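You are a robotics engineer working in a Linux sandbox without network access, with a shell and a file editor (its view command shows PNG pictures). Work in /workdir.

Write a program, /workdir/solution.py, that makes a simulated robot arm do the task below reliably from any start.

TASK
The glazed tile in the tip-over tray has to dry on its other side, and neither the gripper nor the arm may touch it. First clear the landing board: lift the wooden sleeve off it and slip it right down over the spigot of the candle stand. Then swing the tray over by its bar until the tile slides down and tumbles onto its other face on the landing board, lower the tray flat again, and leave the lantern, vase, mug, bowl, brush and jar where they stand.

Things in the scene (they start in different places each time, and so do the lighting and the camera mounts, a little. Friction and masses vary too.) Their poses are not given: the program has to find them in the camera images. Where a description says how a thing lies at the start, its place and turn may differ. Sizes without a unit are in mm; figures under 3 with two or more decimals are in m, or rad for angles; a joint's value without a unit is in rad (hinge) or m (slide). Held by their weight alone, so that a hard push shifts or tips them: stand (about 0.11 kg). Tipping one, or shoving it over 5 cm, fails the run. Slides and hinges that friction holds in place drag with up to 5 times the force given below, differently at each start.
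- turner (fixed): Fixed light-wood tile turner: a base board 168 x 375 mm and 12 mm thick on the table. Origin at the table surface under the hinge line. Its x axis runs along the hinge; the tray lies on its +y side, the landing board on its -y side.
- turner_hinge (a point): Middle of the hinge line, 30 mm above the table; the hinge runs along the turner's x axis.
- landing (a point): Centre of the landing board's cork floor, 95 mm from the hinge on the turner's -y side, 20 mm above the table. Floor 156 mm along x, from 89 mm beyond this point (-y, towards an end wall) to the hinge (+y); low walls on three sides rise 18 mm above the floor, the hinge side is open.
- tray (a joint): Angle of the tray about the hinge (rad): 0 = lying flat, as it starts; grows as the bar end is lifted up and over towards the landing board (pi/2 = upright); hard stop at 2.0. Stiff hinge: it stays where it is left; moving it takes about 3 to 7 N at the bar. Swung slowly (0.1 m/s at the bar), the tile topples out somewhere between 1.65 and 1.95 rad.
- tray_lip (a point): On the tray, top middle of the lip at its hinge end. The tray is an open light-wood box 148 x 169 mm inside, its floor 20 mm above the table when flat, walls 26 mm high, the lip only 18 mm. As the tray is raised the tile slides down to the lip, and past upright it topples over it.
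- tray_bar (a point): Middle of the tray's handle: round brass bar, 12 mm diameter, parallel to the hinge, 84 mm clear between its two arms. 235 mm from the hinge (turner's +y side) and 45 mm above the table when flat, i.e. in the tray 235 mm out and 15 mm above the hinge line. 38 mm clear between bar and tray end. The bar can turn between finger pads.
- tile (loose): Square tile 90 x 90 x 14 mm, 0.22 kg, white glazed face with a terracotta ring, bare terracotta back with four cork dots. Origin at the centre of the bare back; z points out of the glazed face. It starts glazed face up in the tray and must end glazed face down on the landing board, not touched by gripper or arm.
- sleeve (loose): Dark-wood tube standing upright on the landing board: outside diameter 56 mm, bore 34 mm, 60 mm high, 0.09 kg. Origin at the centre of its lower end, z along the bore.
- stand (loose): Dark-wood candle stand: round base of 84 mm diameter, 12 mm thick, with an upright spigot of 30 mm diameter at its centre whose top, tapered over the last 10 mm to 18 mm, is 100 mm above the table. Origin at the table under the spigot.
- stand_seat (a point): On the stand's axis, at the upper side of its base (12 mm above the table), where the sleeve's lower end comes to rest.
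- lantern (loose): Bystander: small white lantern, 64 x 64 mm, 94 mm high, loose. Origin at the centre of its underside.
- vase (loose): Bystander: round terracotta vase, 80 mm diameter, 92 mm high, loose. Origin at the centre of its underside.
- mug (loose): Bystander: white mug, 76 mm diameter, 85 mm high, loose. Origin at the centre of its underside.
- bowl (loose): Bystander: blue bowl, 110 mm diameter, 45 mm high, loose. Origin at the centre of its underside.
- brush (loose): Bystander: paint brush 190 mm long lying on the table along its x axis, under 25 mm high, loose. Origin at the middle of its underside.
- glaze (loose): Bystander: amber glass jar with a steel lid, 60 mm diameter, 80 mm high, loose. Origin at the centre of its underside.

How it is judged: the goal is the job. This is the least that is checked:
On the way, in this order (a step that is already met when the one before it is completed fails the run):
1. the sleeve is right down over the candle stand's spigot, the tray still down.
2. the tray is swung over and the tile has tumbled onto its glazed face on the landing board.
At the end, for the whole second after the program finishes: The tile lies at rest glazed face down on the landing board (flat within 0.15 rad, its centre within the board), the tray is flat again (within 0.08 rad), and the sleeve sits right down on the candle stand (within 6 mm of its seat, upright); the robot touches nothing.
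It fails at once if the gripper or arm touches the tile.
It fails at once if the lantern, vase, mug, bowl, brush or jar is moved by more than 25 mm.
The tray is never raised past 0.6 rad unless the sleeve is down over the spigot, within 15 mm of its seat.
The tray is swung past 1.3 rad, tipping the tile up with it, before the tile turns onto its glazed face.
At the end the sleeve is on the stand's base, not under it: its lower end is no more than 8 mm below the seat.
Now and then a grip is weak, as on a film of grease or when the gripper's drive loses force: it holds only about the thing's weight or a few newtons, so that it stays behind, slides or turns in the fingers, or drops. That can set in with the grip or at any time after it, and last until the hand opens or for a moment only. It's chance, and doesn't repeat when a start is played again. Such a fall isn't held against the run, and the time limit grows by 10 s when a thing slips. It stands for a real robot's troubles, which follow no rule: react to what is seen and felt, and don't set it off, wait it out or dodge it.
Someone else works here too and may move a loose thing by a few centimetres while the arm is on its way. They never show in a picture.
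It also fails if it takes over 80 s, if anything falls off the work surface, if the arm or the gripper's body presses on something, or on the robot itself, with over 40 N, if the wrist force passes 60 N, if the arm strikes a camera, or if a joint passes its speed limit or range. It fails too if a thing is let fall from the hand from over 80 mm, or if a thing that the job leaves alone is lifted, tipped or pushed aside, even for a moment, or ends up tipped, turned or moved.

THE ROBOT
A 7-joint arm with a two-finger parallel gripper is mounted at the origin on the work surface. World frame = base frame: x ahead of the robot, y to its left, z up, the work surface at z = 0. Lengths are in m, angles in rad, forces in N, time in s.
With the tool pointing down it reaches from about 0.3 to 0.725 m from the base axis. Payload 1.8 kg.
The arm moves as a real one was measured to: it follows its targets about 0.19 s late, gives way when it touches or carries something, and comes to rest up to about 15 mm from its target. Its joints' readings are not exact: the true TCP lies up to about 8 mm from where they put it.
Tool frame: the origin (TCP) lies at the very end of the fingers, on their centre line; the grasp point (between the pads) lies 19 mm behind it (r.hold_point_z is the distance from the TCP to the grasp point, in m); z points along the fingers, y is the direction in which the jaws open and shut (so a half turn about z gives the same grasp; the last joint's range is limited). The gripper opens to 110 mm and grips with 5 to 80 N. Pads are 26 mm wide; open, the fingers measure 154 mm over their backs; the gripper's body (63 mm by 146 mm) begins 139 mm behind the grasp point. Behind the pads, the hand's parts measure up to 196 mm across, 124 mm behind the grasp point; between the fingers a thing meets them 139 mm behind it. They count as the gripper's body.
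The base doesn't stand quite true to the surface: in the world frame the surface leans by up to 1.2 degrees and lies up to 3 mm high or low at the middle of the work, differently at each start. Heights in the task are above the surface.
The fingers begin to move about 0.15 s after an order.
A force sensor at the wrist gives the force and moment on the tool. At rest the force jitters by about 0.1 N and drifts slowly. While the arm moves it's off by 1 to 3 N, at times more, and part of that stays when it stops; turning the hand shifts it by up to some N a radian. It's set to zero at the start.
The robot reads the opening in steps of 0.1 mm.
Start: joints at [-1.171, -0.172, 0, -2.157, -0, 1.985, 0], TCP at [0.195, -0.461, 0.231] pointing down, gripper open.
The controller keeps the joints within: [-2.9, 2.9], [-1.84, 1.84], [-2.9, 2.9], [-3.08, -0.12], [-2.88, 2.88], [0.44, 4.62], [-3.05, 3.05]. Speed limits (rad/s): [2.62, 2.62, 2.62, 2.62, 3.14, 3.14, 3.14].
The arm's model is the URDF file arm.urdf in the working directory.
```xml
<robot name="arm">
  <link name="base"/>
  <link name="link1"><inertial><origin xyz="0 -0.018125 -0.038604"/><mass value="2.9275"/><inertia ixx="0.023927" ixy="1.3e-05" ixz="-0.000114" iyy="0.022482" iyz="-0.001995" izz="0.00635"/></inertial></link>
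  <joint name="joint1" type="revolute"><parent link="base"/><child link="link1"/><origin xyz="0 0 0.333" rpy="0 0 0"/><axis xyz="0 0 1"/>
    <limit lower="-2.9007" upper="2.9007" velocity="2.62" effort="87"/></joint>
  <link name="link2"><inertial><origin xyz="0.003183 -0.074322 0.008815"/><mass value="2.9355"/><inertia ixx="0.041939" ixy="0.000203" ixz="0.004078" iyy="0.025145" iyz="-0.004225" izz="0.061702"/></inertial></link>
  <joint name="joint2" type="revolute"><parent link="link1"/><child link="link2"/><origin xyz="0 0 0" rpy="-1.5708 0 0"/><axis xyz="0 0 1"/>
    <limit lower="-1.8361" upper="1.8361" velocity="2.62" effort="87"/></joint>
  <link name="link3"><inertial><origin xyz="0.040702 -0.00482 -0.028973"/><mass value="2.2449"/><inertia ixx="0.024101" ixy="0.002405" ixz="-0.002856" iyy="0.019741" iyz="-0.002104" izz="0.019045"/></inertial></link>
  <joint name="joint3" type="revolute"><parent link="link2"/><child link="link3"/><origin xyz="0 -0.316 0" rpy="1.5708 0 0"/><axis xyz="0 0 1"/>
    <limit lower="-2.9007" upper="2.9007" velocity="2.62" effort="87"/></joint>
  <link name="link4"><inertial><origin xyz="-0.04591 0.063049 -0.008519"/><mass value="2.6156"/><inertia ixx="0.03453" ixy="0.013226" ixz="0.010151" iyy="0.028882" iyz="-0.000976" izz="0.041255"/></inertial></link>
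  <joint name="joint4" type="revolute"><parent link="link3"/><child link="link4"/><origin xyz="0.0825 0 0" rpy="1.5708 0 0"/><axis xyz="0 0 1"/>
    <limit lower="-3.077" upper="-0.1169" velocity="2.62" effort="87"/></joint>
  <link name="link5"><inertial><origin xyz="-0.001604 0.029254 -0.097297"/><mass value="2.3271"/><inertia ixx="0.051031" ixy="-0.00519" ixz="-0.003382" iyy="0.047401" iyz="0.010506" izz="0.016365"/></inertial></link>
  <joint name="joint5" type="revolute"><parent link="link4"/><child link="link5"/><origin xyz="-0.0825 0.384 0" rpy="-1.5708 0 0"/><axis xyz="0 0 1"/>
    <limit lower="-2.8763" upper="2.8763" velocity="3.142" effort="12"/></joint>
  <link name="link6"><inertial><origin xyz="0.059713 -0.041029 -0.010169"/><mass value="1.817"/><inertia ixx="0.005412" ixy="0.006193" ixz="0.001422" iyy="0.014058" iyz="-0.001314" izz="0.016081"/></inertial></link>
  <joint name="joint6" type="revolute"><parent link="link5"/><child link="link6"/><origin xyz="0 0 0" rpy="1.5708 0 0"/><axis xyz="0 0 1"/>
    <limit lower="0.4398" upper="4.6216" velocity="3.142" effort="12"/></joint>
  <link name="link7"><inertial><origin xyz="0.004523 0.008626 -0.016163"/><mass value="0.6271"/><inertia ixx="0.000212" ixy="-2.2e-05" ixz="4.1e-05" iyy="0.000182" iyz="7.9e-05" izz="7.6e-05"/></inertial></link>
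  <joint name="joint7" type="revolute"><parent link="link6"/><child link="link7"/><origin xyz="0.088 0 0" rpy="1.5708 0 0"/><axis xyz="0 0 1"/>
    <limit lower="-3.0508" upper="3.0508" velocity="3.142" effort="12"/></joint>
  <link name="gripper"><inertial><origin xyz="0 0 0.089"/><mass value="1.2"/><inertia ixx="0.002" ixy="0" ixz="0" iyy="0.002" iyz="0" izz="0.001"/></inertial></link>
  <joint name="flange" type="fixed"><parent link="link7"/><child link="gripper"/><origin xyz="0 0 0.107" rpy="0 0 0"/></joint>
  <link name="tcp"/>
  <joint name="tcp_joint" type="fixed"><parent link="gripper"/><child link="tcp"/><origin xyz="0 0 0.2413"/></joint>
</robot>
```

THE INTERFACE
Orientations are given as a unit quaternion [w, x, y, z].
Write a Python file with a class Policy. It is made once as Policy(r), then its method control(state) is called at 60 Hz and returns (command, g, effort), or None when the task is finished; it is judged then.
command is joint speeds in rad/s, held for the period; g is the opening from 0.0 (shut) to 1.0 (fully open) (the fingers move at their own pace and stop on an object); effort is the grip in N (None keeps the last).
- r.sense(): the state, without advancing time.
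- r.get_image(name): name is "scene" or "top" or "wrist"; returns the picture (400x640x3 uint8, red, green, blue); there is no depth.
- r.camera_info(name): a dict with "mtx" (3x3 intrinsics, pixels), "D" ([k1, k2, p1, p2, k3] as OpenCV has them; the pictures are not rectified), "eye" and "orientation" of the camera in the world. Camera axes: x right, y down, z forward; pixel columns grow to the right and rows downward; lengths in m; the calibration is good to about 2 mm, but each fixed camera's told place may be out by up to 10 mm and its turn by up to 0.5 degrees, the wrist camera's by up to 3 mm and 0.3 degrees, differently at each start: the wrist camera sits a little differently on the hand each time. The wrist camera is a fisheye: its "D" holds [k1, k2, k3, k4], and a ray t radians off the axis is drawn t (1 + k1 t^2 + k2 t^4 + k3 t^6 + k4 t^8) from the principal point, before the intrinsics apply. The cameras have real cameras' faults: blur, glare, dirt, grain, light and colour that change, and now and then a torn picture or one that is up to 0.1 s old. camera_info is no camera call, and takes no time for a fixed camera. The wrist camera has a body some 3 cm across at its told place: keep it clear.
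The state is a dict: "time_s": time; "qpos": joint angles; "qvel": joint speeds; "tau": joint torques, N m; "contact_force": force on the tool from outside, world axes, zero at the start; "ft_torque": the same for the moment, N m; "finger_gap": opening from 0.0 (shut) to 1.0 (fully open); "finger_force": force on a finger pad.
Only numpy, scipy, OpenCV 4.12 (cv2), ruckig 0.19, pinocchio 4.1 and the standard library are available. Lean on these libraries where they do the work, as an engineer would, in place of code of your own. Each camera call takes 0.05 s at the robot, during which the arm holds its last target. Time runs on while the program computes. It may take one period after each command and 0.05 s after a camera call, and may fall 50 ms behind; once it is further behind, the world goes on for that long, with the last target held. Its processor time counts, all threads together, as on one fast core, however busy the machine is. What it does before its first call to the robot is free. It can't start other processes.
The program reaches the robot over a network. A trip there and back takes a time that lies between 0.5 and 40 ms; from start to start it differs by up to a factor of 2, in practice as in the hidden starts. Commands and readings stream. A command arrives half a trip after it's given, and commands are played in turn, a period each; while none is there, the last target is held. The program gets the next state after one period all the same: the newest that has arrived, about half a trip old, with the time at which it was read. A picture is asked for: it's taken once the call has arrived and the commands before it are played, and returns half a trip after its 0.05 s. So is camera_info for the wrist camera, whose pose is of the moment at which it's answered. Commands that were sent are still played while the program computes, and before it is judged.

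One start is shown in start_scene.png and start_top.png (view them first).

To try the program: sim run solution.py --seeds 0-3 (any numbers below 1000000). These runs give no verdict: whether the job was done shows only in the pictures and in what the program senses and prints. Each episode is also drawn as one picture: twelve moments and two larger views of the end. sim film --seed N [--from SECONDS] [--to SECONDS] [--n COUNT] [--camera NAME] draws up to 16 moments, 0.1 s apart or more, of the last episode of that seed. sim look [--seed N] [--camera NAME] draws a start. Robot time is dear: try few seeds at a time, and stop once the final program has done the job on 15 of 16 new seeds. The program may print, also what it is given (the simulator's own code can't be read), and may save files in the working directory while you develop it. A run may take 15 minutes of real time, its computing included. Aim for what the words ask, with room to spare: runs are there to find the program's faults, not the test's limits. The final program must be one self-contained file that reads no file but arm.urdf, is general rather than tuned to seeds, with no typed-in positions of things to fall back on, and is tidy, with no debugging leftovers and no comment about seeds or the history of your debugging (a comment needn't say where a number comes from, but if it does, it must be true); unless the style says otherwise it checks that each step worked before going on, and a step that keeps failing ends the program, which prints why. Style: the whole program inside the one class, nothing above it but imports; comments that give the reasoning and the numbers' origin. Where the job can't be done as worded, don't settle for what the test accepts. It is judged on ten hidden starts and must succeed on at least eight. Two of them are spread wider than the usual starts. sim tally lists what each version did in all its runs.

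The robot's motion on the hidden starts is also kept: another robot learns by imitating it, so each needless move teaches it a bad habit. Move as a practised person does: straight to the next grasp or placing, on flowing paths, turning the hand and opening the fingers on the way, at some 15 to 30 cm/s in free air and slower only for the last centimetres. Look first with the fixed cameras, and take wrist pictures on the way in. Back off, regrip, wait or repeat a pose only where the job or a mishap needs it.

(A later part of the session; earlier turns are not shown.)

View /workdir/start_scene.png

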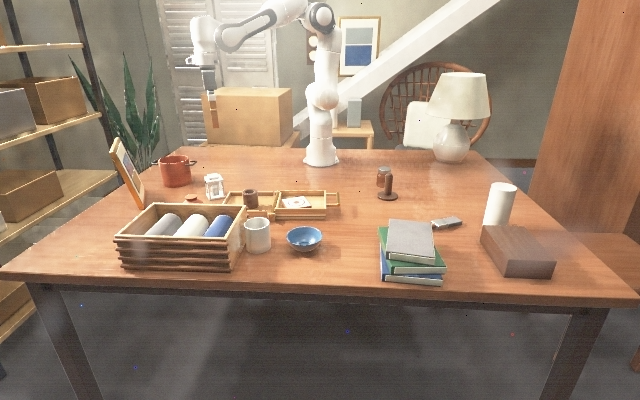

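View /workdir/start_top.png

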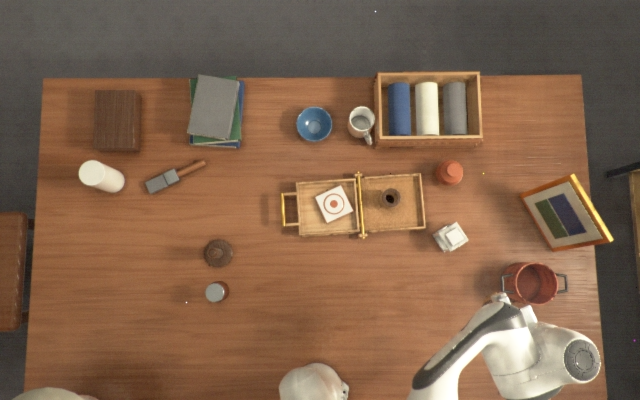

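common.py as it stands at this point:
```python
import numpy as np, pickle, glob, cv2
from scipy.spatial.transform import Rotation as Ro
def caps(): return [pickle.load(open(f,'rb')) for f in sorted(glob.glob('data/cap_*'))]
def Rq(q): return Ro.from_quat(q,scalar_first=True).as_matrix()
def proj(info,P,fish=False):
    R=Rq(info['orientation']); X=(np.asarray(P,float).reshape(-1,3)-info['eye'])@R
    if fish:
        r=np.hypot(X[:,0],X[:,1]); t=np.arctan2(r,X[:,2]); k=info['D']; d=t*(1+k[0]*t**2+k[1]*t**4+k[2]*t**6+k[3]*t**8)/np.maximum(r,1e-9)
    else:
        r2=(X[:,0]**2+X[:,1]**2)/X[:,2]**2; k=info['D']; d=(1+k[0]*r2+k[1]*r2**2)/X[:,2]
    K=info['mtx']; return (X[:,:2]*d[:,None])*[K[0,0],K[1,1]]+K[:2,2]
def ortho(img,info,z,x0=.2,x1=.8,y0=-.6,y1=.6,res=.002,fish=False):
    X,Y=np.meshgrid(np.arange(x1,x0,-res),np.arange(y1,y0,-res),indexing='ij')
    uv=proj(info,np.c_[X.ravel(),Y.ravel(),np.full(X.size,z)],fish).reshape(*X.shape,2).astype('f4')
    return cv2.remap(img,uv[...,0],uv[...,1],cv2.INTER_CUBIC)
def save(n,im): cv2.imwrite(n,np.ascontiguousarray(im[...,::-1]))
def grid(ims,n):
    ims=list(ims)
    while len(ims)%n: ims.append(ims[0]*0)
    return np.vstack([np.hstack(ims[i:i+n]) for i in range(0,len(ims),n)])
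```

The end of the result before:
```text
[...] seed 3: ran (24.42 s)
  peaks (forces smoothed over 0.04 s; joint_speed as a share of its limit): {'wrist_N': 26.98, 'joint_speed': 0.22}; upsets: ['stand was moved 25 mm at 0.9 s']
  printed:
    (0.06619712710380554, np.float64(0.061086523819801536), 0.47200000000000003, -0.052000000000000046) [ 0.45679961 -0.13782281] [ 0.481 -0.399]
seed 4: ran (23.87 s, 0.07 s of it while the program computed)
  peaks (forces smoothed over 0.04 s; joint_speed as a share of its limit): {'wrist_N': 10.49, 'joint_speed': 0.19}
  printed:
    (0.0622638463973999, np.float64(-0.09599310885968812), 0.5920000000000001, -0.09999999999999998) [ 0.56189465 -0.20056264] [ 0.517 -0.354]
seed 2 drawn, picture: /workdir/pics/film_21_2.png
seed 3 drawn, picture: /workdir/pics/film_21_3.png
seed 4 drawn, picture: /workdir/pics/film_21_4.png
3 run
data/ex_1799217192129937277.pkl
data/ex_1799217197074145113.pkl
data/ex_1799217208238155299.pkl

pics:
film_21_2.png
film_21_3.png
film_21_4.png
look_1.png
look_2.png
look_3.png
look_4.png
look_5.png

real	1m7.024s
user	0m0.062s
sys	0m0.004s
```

```bash
cd /workdir; cat > p4.py <<'E'
from common import *
np.set_printoptions(precision=1,suppress=True,linewidth=200)
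E=[pickle.load(open(f,'rb')) for f in sorted(glob.glob('data/ex_*'))]
save('a.png',grid([e[1][k][2] for k in range(1,10) for e in E],3)[:2000])
save('b.png',grid([e[1][k][2] for k in range(6,10) for e in E],3))
log=E[0][0]
for p in E[0][1]: print(p[0],p[4],p[5],p[6]['time_s'])
for l in log[::12]: print('%.2f'%l['time_s'],l['ref'][:3]*1e3,(l['tcp']-l['ref'][:3])*1e3,(l['qpos']-l['qr'])*1e3,l['contact_force'],'%.1f %.1f'%(l['finger_gap']*110,l['finger_force']))
E
python p4.py
```

View /workdir/a.png

View /workdir/b.png

```text
top 0.0 0.05 0.05
sl 2.925 2.975 2.975
sl 4.6917 4.75 4.75
sl 6.3667 6.4167 6.4167
grip 7.6333 7.6833 7.6833
held 9.5333 9.5917 9.5917
sd 11.5417 11.5917 11.5917
sd 13.1417 13.1917 13.1917
bar 20.7417 20.7917 20.8
bar 22.5167 22.5667 22.5667
0.00 [ 195.1 -461.   231.9] [-0. -0.  0.] [-0.  -2.   0.1 -2.5 -0.1  2.5  0.1] [0. 0. 0.] 109.9 0.0
0.33 [ 201.9 -454.3  229.3] [-6.6 -6.7  2.6] [-10.3   7.   -6.7  13.7  -1.5  -4.8  16.4] [-0.3 -0.1 -0. ] 109.9 0.0
0.53 [ 233.8 -426.3  225.9] [-31.3 -30.7   5.1] [-52.1  38.1 -29.3  53.2  -9.2 -15.2  45.4] [-0.8 -1.   0. ] 109.9 0.0
0.72 [ 282.8 -393.5  222.5] [-48.6 -40.5   2.8] [-81.3  36.8 -39.2  48.1 -19.6 -24.1  35.2] [-1.4 -1.  -0.7] 109.9 0.0
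0.93 [ 332.8 -360.8  219.1] [-47.8 -36.3   2.8] [-86.7  11.5 -26.3  23.  -21.  -31.   41.5] [ 1.5  0.5 -1. ] 109.9 0.0
1.12 [ 382.8 -328.   215.7] [-48.7 -32.    5.6] [-90.  -30.1 -15.4 -15.  -15.3 -28.   44.5] [1.8 0.1 0.2] 109.9 0.0
1.32 [ 432.8 -295.2  212.3] [-54.7 -28.8   5.6] [-94.7 -76.9  -8.1 -68.5  -6.5 -13.4  43.7] [ 1.2 -0.4 -0.3] 109.9 0.0
1.52 [ 482.8 -262.5  208.8] [-57.6 -26.9   5.6] [ -97.7 -107.9   -0.8 -108.2    8.3   -1.1   44.3] [ 1.2 -1.3 -1.3] 109.9 0.0
1.73 [ 530.6 -229.7  205.4] [-55.2 -24.9   6.3] [ -97.9 -123.1    6.6 -132.5   26.1   11.9   48.7] [ 1.8 -2.  -0.9] 109.9 0.0
1.93 [ 557.8 -204.6  202. ] [-33.6 -16.5   6. ] [-80.9 -88.   22.1 -98.   27.6  18.3  62. ] [ 3.6 -1.3  0.7] 109.9 0.0
2.12 [ 561.9 -200.6  200. ] [-5.8  5.4  1.7] [-53.8 -30.6  51.3 -38.7  15.6  15.9  39.8] [2.5 0.7 0.4] 109.9 0.0
2.33 [ 561.9 -200.6  200. ] [ 1.7  8.8 -2.4] [-41.9  -7.   50.7 -18.   10.3  15.8  23.3] [ 2.  -0.2 -0.2] 109.9 0.0
2.52 [ 561.9 -200.6  200. ] [ 1.   2.7 -1.8] [-40.5  -5.4  41.3 -14.4   6.7  15.8  13.9] [ 1.8 -1.   0. ] 109.9 0.0
2.73 [ 561.9 -200.6  200. ] [ 1.1  1.5 -1.4] [-35.7  -5.2  36.  -13.2   3.9  15.7  13.2] [ 1.9 -0.7  0.1] 109.9 0.0
2.92 [ 561.9 -200.6  200. ] [ 1.1  1.8 -1.6] [-30.2  -5.1  32.2 -13.1   1.8  15.7  14.6] [ 2.1 -0.5  0.1] 109.9 0.0
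3.17 [ 561.9 -200.6  193.3] [0.9 1.3 5.1] [-25.7  -9.8  27.7  -1.8   0.3  -0.3  14.7] [ 1.9 -0.7  0.1] 109.9 0.0
3.38 [ 561.9 -200.6  162.8] [ 0.   1.2 32.2] [-24.2 -29.8  26.   44.2   0.  -71.9  14.4] [ 2.5 -0.4  1.3] 109.9 0.0
3.58 [ 561.9 -200.6  126.2] [ 1.3  0.7 44.2] [ -22.1  -41.8   24.    61.8    0.  -104.5   14.3] [ 2.7 -0.7  1.6] 109.9 0.0
3.77 [ 561.9 -200.6  110.6] [ 0.8  1.2 19. ] [-20.1 -15.4  21.9  32.6  -0.7 -55.6  14.6] [ 2.  -0.8 -0.6] 109.9 0.0
3.98 [ 561.9 -200.6  110. ] [-0.9  1.8 -2.1] [-18.7  13.1  20.4  16.8  -1.8 -20.6  15. ] [ 1.8 -1.2 -1.2] 109.9 0.0
4.17 [ 561.9 -200.6  110. ] [-0.4  1.4 -2.8] [-17.8  14.7  19.6  16.8  -2.7 -17.6  15.3] [ 2.  -1.1  0.2] 109.9 0.0
4.38 [ 561.9 -200.6  110. ] [-0.3  1.2 -2.7] [-17.1  14.7  19.   16.8  -3.3 -17.2  15.6] [ 2.  -0.9  0.1] 109.9 0.0
4.58 [ 561.9 -200.6  110. ] [-0.3  1.1 -2.7] [-16.6  14.7  18.5  16.8  -3.9 -17.2  15.7] [ 2.  -0.9  0.2] 109.9 0.0
4.83 [ 561.9 -200.6  109.3] [-0.4  0.9 -2.1] [-15.8  13.8  17.6  17.4  -4.3 -18.7  15.8] [ 2.1 -0.9  0.1] 109.9 0.0
5.03 [ 561.9 -200.6   93.5] [-0.1  0.8 13.8] [-15.8  -7.2  17.7  31.8  -4.5 -53.2  15.9] [ 2.  -0.8  0.1] 109.9 0.0
5.23 [ 561.9 -200.6   62.7] [ 1.1  0.3 36.4] [-15.6 -45.5  17.4  39.4  -4.5 -90.6  15.9] [ 2.5 -1.1  0.5] 109.9 0.0
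5.43 [ 561.9 -200.6   45.9] [ 0.1  0.9 23.7] [-15.2 -34.1  17.   20.4  -4.7 -59.9  16. ] [ 1.4 -0.8 -1. ] 109.9 0.0
5.63 [ 561.9 -200.6   45. ] [-1.8  1.7  0.6] [-14.9   4.   16.5  11.8  -4.9 -22.   15.9] [ 2.3 -0.6 -1.1] 109.9 0.0
5.83 [ 561.9 -200.6   45. ] [-1.6  1.5 -2.3] [-14.9   9.7  16.3  11.8  -5.1 -16.8  15.9] [ 2.1 -1.  -0. ] 109.9 0.0
6.03 [ 561.9 -200.6   45. ] [-1.4  1.5 -2.2] [-14.8   9.7  16.4  11.8  -5.2 -16.2  16. ] [ 2.2 -0.9  0.1] 109.9 0.0
6.23 [ 561.9 -200.6   45. ] [-1.4  1.5 -2.2] [-14.7   9.7  16.3  11.8  -5.4 -16.2  16.1] [ 2.  -0.9 -0. ] 109.9 0.0
6.48 [ 561.9 -200.6   45. ] [-1.4  1.5 -2.2] [-14.7   9.7  16.2  11.8  -5.5 -16.1  16.1] [ 2.  -0.9  0. ] 109.9 0.0
6.68 [ 561.9 -200.6   45. ] [-1.4  1.3 -2.2] [-14.6   9.7  15.9  11.8  -5.5 -16.1  16.1] [ 1.8  0.  -0.3] 77.8 0.0
6.88 [ 561.9 -200.6   45. ] [-1.4  0.9 -2.2] [-14.4   9.7  15.3  11.8  -5.6 -15.7  15.6] [ 2.  -0.9  0.1] 48.6 28.1
7.08 [ 561.9 -200.6   45. ] [-1.4  0.9 -2.2] [-14.5   9.7  15.4  11.8  -5.7 -15.7  15.7] [ 2.1 -1.  -0.1] 48.6 28.1
7.28 [ 561.9 -200.6   45. ] [-1.4  0.9 -2.2] [-14.6   9.7  15.5  11.8  -5.7 -15.7  15.7] [ 2.1 -1.1 -0.1] 48.6 28.1
7.48 [ 561.9 -200.6   45. ] [-1.4  0.9 -2.2] [-14.7   9.7  15.5  11.8  -5.7 -15.7  15.7] [ 2.  -1.1  0.1] 48.6 28.1
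7.73 [ 561.9 -200.6   45.2] [-1.4  0.9 -2.4] [-14.7  10.   15.6  11.7  -5.8 -15.3  15.8] [ 2. -1.  0.] 48.6 28.1
7.93 [ 561.9 -200.6   57.1] [ -1.4   0.9 -14.3] [-14.7  29.4  15.6   5.5  -5.8  10.3  15.8] [ 2.1 -0.9 -0.5] 48.6 28.1
8.13 [ 561.9 -200.6   95. ] [  1.7   0.  -46.7] [-14.4  77.9  15.6 -19.3  -5.8  93.   15.8] [ 1.9 -1.2 -2.9] 48.6 28.1
8.33 [ 561.9 -200.6  140.9] [  5.4  -1.5 -60.9] [-14.1  91.8  15.6 -39.5  -5.8 132.5  15.8] [ 2.   0.1 -2.8] 48.6 28.1
8.53 [ 561.9 -200.6  166.6] [  7.   -2.5 -35.1] [-14.1  50.9  15.7 -26.3  -5.9  84.5  15.8] [ 0.4 -1.4 -0.8] 48.6 28.1
8.73 [ 561.9 -200.6  170. ] [ 6.8 -2.6 -5. ] [-14.    9.8  15.7  -4.2  -5.9  31.1  15.8] [ 2.1 -0.7  0.4] 48.6 28.1
8.93 [ 561.9 -200.6  170. ] [ 5.9 -2.3 -1.4] [-13.9   4.   15.7  -2.6  -5.9  23.5  15.8] [ 2.1 -0.8 -1.2] 48.6 28.1
9.13 [ 561.9 -200.6  170. ] [ 5.6 -2.1 -1.8] [-13.9   4.4  15.7  -2.6  -5.9  22.6  15.8] [ 2.1 -0.9 -1.1] 48.6 28.1
9.33 [ 561.9 -200.6  170. ] [ 5.6 -2.1 -1.8] [-14.    4.4  15.7  -2.6  -5.9  22.6  15.8] [ 2.1 -0.9 -1.1] 48.6 28.1
9.53 [ 561.9 -200.6  170. ] [ 5.6 -2.1 -1.8] [-14.    4.4  15.7  -2.6  -5.9  22.6  15.9] [ 2.  -0.9 -1.1] 48.6 28.1
9.79 [ 555.2 -207.3  170. ] [12.2  4.5 -1.8] [-4.2 16.1 20.5 13.1 -6.7 18.6 43.6] [ 2.1 -1.  -1.1] 48.6 28.1
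9.99 [ 532.9 -239.2  170. ] [30.9 29.8 -2.8] [ 37.4  40.9  32.2  44.3  -9.9   9.9 102.1] [ 2.4  0.2 -0.4] 48.6 28.1
10.19 [ 509.3 -288.2  170. ] [36.1 46.8 -6.1] [ 71.9  33.9  32.   28.1 -14.4  10.9 138.4] [ 2.6  1.1 -1.1] 48.6 28.1
10.39 [ 485.6 -332.7  170. ] [31.2 37.  -6.1] [ 71.2  21.6  17.4  11.6 -18.1  14.3 128.8] [ 2.  -0.5 -2.2] 48.6 28.1
10.59 [ 468.4 -352.6  170. ] [18.7 10.2 -6. ] [ 45.3  28.4  -4.7  20.8 -17.4  12.   83.5] [ 1.  -2.5 -2.2] 48.6 28.1
10.79 [ 467. -354.  170.] [  4.1 -10.3  -5.9] [ 20.3  29.3 -22.3  21.9 -14.9  11.7  27.9] [ 1.5 -2.3 -1.4] 48.6 28.1
10.99 [ 467. -354.  170.] [  4.3 -10.   -5.7] [ 24.3  29.  -26.5  21.9 -13.   11.7  16.8] [ 2.3 -0.4 -1.3] 48.6 28.1
11.19 [ 467. -354.  170.] [ 7.2 -6.2 -5.7] [ 27.3  28.9 -22.4  21.9 -11.4  11.7  15.7] [ 2.3 -0.7 -1.2] 48.6 28.1
11.39 [ 467. -354.  170.] [ 7.2 -6.2 -5.8] [ 24.8  28.9 -20.6  21.9 -10.2  11.7  14.9] [ 1.9 -0.7 -1.3] 48.6 28.1
11.64 [ 467.2 -354.   169.8] [ 6.8 -6.5 -5.6] [ 20.3  28.2 -17.3  21.6  -9.3  11.4  14. ] [ 2.2 -0.8 -1.2] 48.6 28.1
11.84 [ 478.9 -354.   163.7] [-4.5 -6.   0.5] [ 13.3  -4.8 -21.6  -6.6  -8.3   6.5   1.5] [ 2.  -1.1 -1.2] 48.6 28.1
12.04 [ 504.7 -354.   156.4] [-26.3  -1.3   6.4] [ -1.3 -69.7 -22.4 -79.9  -6.2  13.2 -24.9] [ 1.3 -1.3 -1. ] 48.6 28.1
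12.24 [ 516.8 -354.   150.2] [-20.9   2.9   7.2] [ -7.5 -65.7  -5.6 -74.2  -5.1  11.7 -24.3] [ 2.6  0.1 -1.3] 48.6 28.1
12.44 [ 517. -354.  150.] [-6.5  2.9 -1.2] [ -1.8 -19.5   1.8 -31.1  -5.2  11.4 -13.3] [ 2.6 -0.7 -1.7] 48.6 28.1
12.64 [ 517. -354.  150.] [-3.6  1.2 -4.5] [ -1.8  -4.5   2.3 -18.1  -5.4  11.4 -12.7] [ 2.  -1.  -1.3] 48.6 28.1
12.84 [ 517. -354.  150.] [-2.5  0.5 -3.4] [ -2.1  -4.3   2.7 -15.3  -5.5  11.4 -12.6] [ 2.2 -1.  -1.1] 48.6 28.1
13.04 [ 517. -354.  150.] [-2.3  0.4 -3.1] [ -2.4  -4.3   3.  -14.7  -5.6  11.4 -12.5] [ 2.2 -0.9 -1.2] 48.6 28.1
13.29 [ 518.1 -352.9  150.9] [-3.4 -0.7 -4.1] [ -4.6  -4.2   2.8 -17.1  -5.5  13.9 -19.5] [ 2.1 -0.7 -1.2] 48.6 28.1
13.49 [ 527.  -334.7  154.9] [-11.3 -18.6  -7.4] [-27.4   7.   -5.9 -10.2  -3.   19.6 -63.2] [ 1.6 -1.5 -1.2] 48.6 28.1
13.69 [ 536.7 -291.3  158.9] [-10.3 -48.1 -10. ] [ -57.2   51.   -18.3   44.4    1.4   12.  -107.7] [ 1.3 -1.5 -0.9] 48.6 28.1
13.89 [ 546.4 -242.1  162.9] [  1.2 -56.7 -11.4] [ -66.3   81.8  -17.5   81.9    4.2    6.7 -120.1] [ 3.1 -1.3 -1.7] 48.6 28.1
14.09 [ 556.1 -208.5  166.8] [  6.3 -35.9 -10.7] [-50.9  61.9  -3.1  55.    5.   12.1 -94.3] [ 3.8  1.5 -1.8] 48.6 28.1
14.29 [ 561.9 -200.6  170. ] [ 8.8 -6.5 -8.1] [-22.3  29.9  14.5  16.8   3.7  22.1 -45.1] [ 1.7  0.5 -1.9] 48.6 28.1
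14.49 [ 561.9 -200.6  166.9] [11.9  1.8 -2.1] [-17.7  21.6  25.3  20.6   1.8  13.3 -14.6] [ 2.1 -0.5 -0.6] 48.6 28.1
14.69 [ 561.9 -200.6  141.8] [ 8.4 -2.1 21. ] [-24.1  -3.3  24.5  49.8   1.2 -45.  -13.5] [ 2.1 -1.1 -0.7] 48.6 28.1
14.89 [ 561.9 -200.6   96.3] [ 1.1 -1.1 49. ] [ -24.4  -50.8   22.6   65.     1.7 -120.9  -13.8] [ 2.3 -0.8 -0.9] 48.6 28.1
15.09 [ 561.9 -200.6   58.3] [ 0.   0.5 42.9] [ -21.6  -58.8   21.2   38.5    1.8 -102.4  -13.8] [ 1.3 -1.1 -2.1] 48.6 28.1
15.29 [ 561.9 -200.6   46.2] [-2.6  1.8 10.4] [-19.5 -13.4  19.1  14.1   0.7 -42.3 -13.1] [ 2.  -0.8 -1.9] 48.6 28.1
15.49 [ 561.9 -200.6   46. ] [-2.3  1.8 -2.5] [-18.5   9.7  18.3  11.7  -0.6 -18.9 -12.3] [ 2.3 -0.4 -0.6] 48.6 28.1
15.69 [ 561.9 -200.6   46. ] [-2.   1.3 -2.3] [-17.9   9.6  17.5  11.7  -1.6 -17.6 -11.6] [ 1.9 -0.9 -0.9] 48.6 28.1
15.89 [ 561.9 -200.6   46. ] [-2.1  0.9 -2.3] [-17.7   9.6  17.   11.7  -2.4 -17.6 -11. ] [ 2.  -1.  -1.2] 48.6 28.1
16.09 [ 561.9 -200.6   46. ] [-2.2  0.8 -2.3] [-17.3   9.6  16.6  11.7  -3.1 -17.6 -10.5] [ 2.  -0.9 -1.3] 48.6 28.1
16.29 [ 561.9 -200.6   46. ] [-2.2  0.8 -2.3] [-16.9   9.6  16.3  11.7  -3.6 -17.6 -10.2] [ 1.7 -1.  -1.1] 48.6 28.1
16.49 [ 561.9 -200.6   46. ] [-1.9  0.6 -2.2] [-16.7   9.6  16.2  11.7  -4.1 -16.6  -9.9] [ 1.9 -1.   0.2] 83.1 0.0
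16.69 [ 561.9 -200.6   46. ] [-1.8  0.5 -2.2] [-16.6   9.6  16.   11.7  -4.4 -16.2  -9.6] [ 1.9 -0.8  0.2] 87.9 0.0
16.89 [ 561.9 -200.6   46. ] [-1.8  0.4 -2.2] [-16.4   9.6  15.9  11.7  -4.7 -16.2  -9.5] [ 1.9 -0.9  0.1] 88.0 0.0
17.09 [ 561.9 -200.6   46.7] [-1.8  0.4 -2.9] [-16.3  10.7  15.8  11.4  -4.9 -14.8  -9.3] [ 2.  -0.8  0. ] 88.0 0.0
17.29 [ 561.9 -200.6   62.7] [ -1.7   0.3 -18.7] [-16.2  36.2  15.7   2.8  -5.2  19.7  -9.1] [ 1.7 -0.8 -0.2] 88.0 0.0
17.49 [ 561.9 -200.6  103.8] [  3.7  -1.8 -49.4] [-16.1  81.4  15.6 -23.2  -5.5 106.7  -8.9] [ 2.4 -0.9 -1.4] 88.0 0.0
17.69 [ 561.9 -200.6  147.7] [  6.6  -3.1 -55.6] [-16.1  82.8  15.7 -38.1  -5.6 126.6  -8.8] [ 2.7 -0.4 -0.5] 88.0 0.0
17.89 [ 561.9 -200.6  168.4] [  7.6  -3.9 -25.8] [-16.1  38.   15.9 -20.2  -5.7  71.2  -8.8] [1.8 0.3 1. ] 88.0 0.0
18.09 [ 562.  -200.5  170. ] [ 7.1 -3.9 -0.5] [-16.2   3.5  15.9  -1.7  -5.7  26.9  -8.9] [ 2.3 -1.2  1.7] 88.0 0.0
18.29 [ 566.9 -190.4  170. ] [  1.5 -13.4   0.6] [-27.4  -2.6   8.8  -6.8  -4.4  24.5 -28.5] [ 1.8 -1.3 -0.4] 68.2 0.0
18.49 [ 573.1 -154.2  170. ] [ -1.8 -40.9   0.3] [-53.   11.3 -12.6  11.2  -0.7  19.7 -77.5] [ 1.4 -2.1  0. ] 33.7 0.0
18.69 [ 579.4 -104.6  170. ] [  2.2 -55.8  -0. ] [ -68.5   25.3  -22.8   29.6    2.9   14.3 -105.1] [ 0.9 -1.2  0.5] 33.0 0.0
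18.89 [585.6 -54.6 170. ] [  6.4 -50.6  -2. ] [ -70.    26.9  -15.4   27.6    6.1   13.7 -104.1] [ 1.8 -1.9  0.5] 33.0 0.0
19.09 [591.8  -4.6 170. ] [  6.4 -46.5  -2.8] [ -72.5   15.8   -9.2   11.     9.7   17.4 -102.9] [ 3.  -0.6  0.1] 33.0 0.0
19.29 [598.   45.4 170. ] [  2.4 -45.9  -2.6] [ -77.8   -7.8   -5.   -20.6   14.3   25.7 -104.3] [ 2.9 -1.5 -0.1] 33.0 0.0
19.49 [604.2  94.5 170. ] [ -3.9 -44.7  -1.4] [ -80.6  -41.5   -0.1  -64.2   19.5   38.9 -102.7] [ 1.7 -1.5 -0.4] 33.0 0.0
19.69 [610.4 126.9 170. ] [ -6.8 -28.    0.7] [-64.4 -56.8  12.3 -82.4  21.6  47.3 -74. ] [ 1.8 -1.   0.2] 33.0 0.0
19.89 [614.5 133.9 170. ] [-6.1 -0.3  0.5] [-38.2 -39.3  31.4 -60.1  16.7  42.1 -28.5] [2.3 0.1 0.2] 33.0 0.0
20.09 [614.5 133.9 170. ] [-0.3  6.6 -1. ] [-30.3 -15.1  34.4 -29.9  11.5  34.7 -14.6] [ 2.2 -0.6 -0.1] 33.0 0.0
20.29 [614.5 133.9 170. ] [ 2.4  1.5 -1.7] [-31.8  -8.8  29.  -22.3   7.5  32.2 -11.9] [ 2.2 -1.2  0.2] 33.0 0.0
20.49 [614.5 133.9 170. ] [ 2.9  0.4 -1.4] [-29.4  -8.6  26.2 -20.9   4.3  31.1  -9.9] [ 2.  -0.8  0.1] 33.0 0.0
20.69 [614.5 133.9 170. ] [ 2.9  0.6 -1.4] [-25.9  -8.5  24.1 -20.6   1.9  31.   -8.3] [ 2.1 -0.8  0. ] 33.0 0.0
20.95 [614.5 133.9 166.9] [ 3.  -0.   1.7] [-22.8 -10.9  21.  -16.    0.   23.9  -7.1] [ 1.8 -0.7  0. ] 33.0 0.0
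21.15 [614.5 133.9 142.2] [ 2.6 -0.6 24.4] [-22.4 -30.1  20.6  17.6  -0.9 -32.   -6.5] [ 1.7 -0.8  1.2] 33.0 0.0
21.35 [614.5 133.9 104.2] [ 0.2 -1.2 44.5] [-21.2 -47.7  19.5  50.5  -1.3 -98.8  -6.2] [ 2.3 -0.5  1.2] 33.0 0.0
21.55 [614.5 133.9  82.1] [ 0.3 -1.1 27.4] [-20.  -29.3  18.2  33.3  -2.  -68.3  -5.7] [ 1.4 -0.6 -0.6] 33.0 0.0
21.75 [614.5 133.9  80. ] [-1.5 -1.5  0.3] [-19.1   7.8  17.1  16.5  -3.  -24.   -5.1] [ 1.5 -0.8 -1.6] 33.0 0.0
21.95 [614.5 133.9  80. ] [-1.1 -1.5 -3.1] [-18.8  13.9  16.8  16.1  -3.8 -18.1  -4.6] [ 1.8 -0.8  0.5] 33.0 0.0
22.15 [614.5 133.9  80. ] [-0.8 -1.5 -3.1] [-18.5  13.9  16.6  16.1  -4.4 -17.2  -4.2] [ 2.1 -0.8  0. ] 33.0 0.0
22.35 [614.5 133.9  80. ] [-0.8 -1.6 -3.1] [-18.2  13.9  16.3  16.1  -4.9 -17.1  -3.9] [ 2.2 -0.7 -0. ] 33.0 0.0
```

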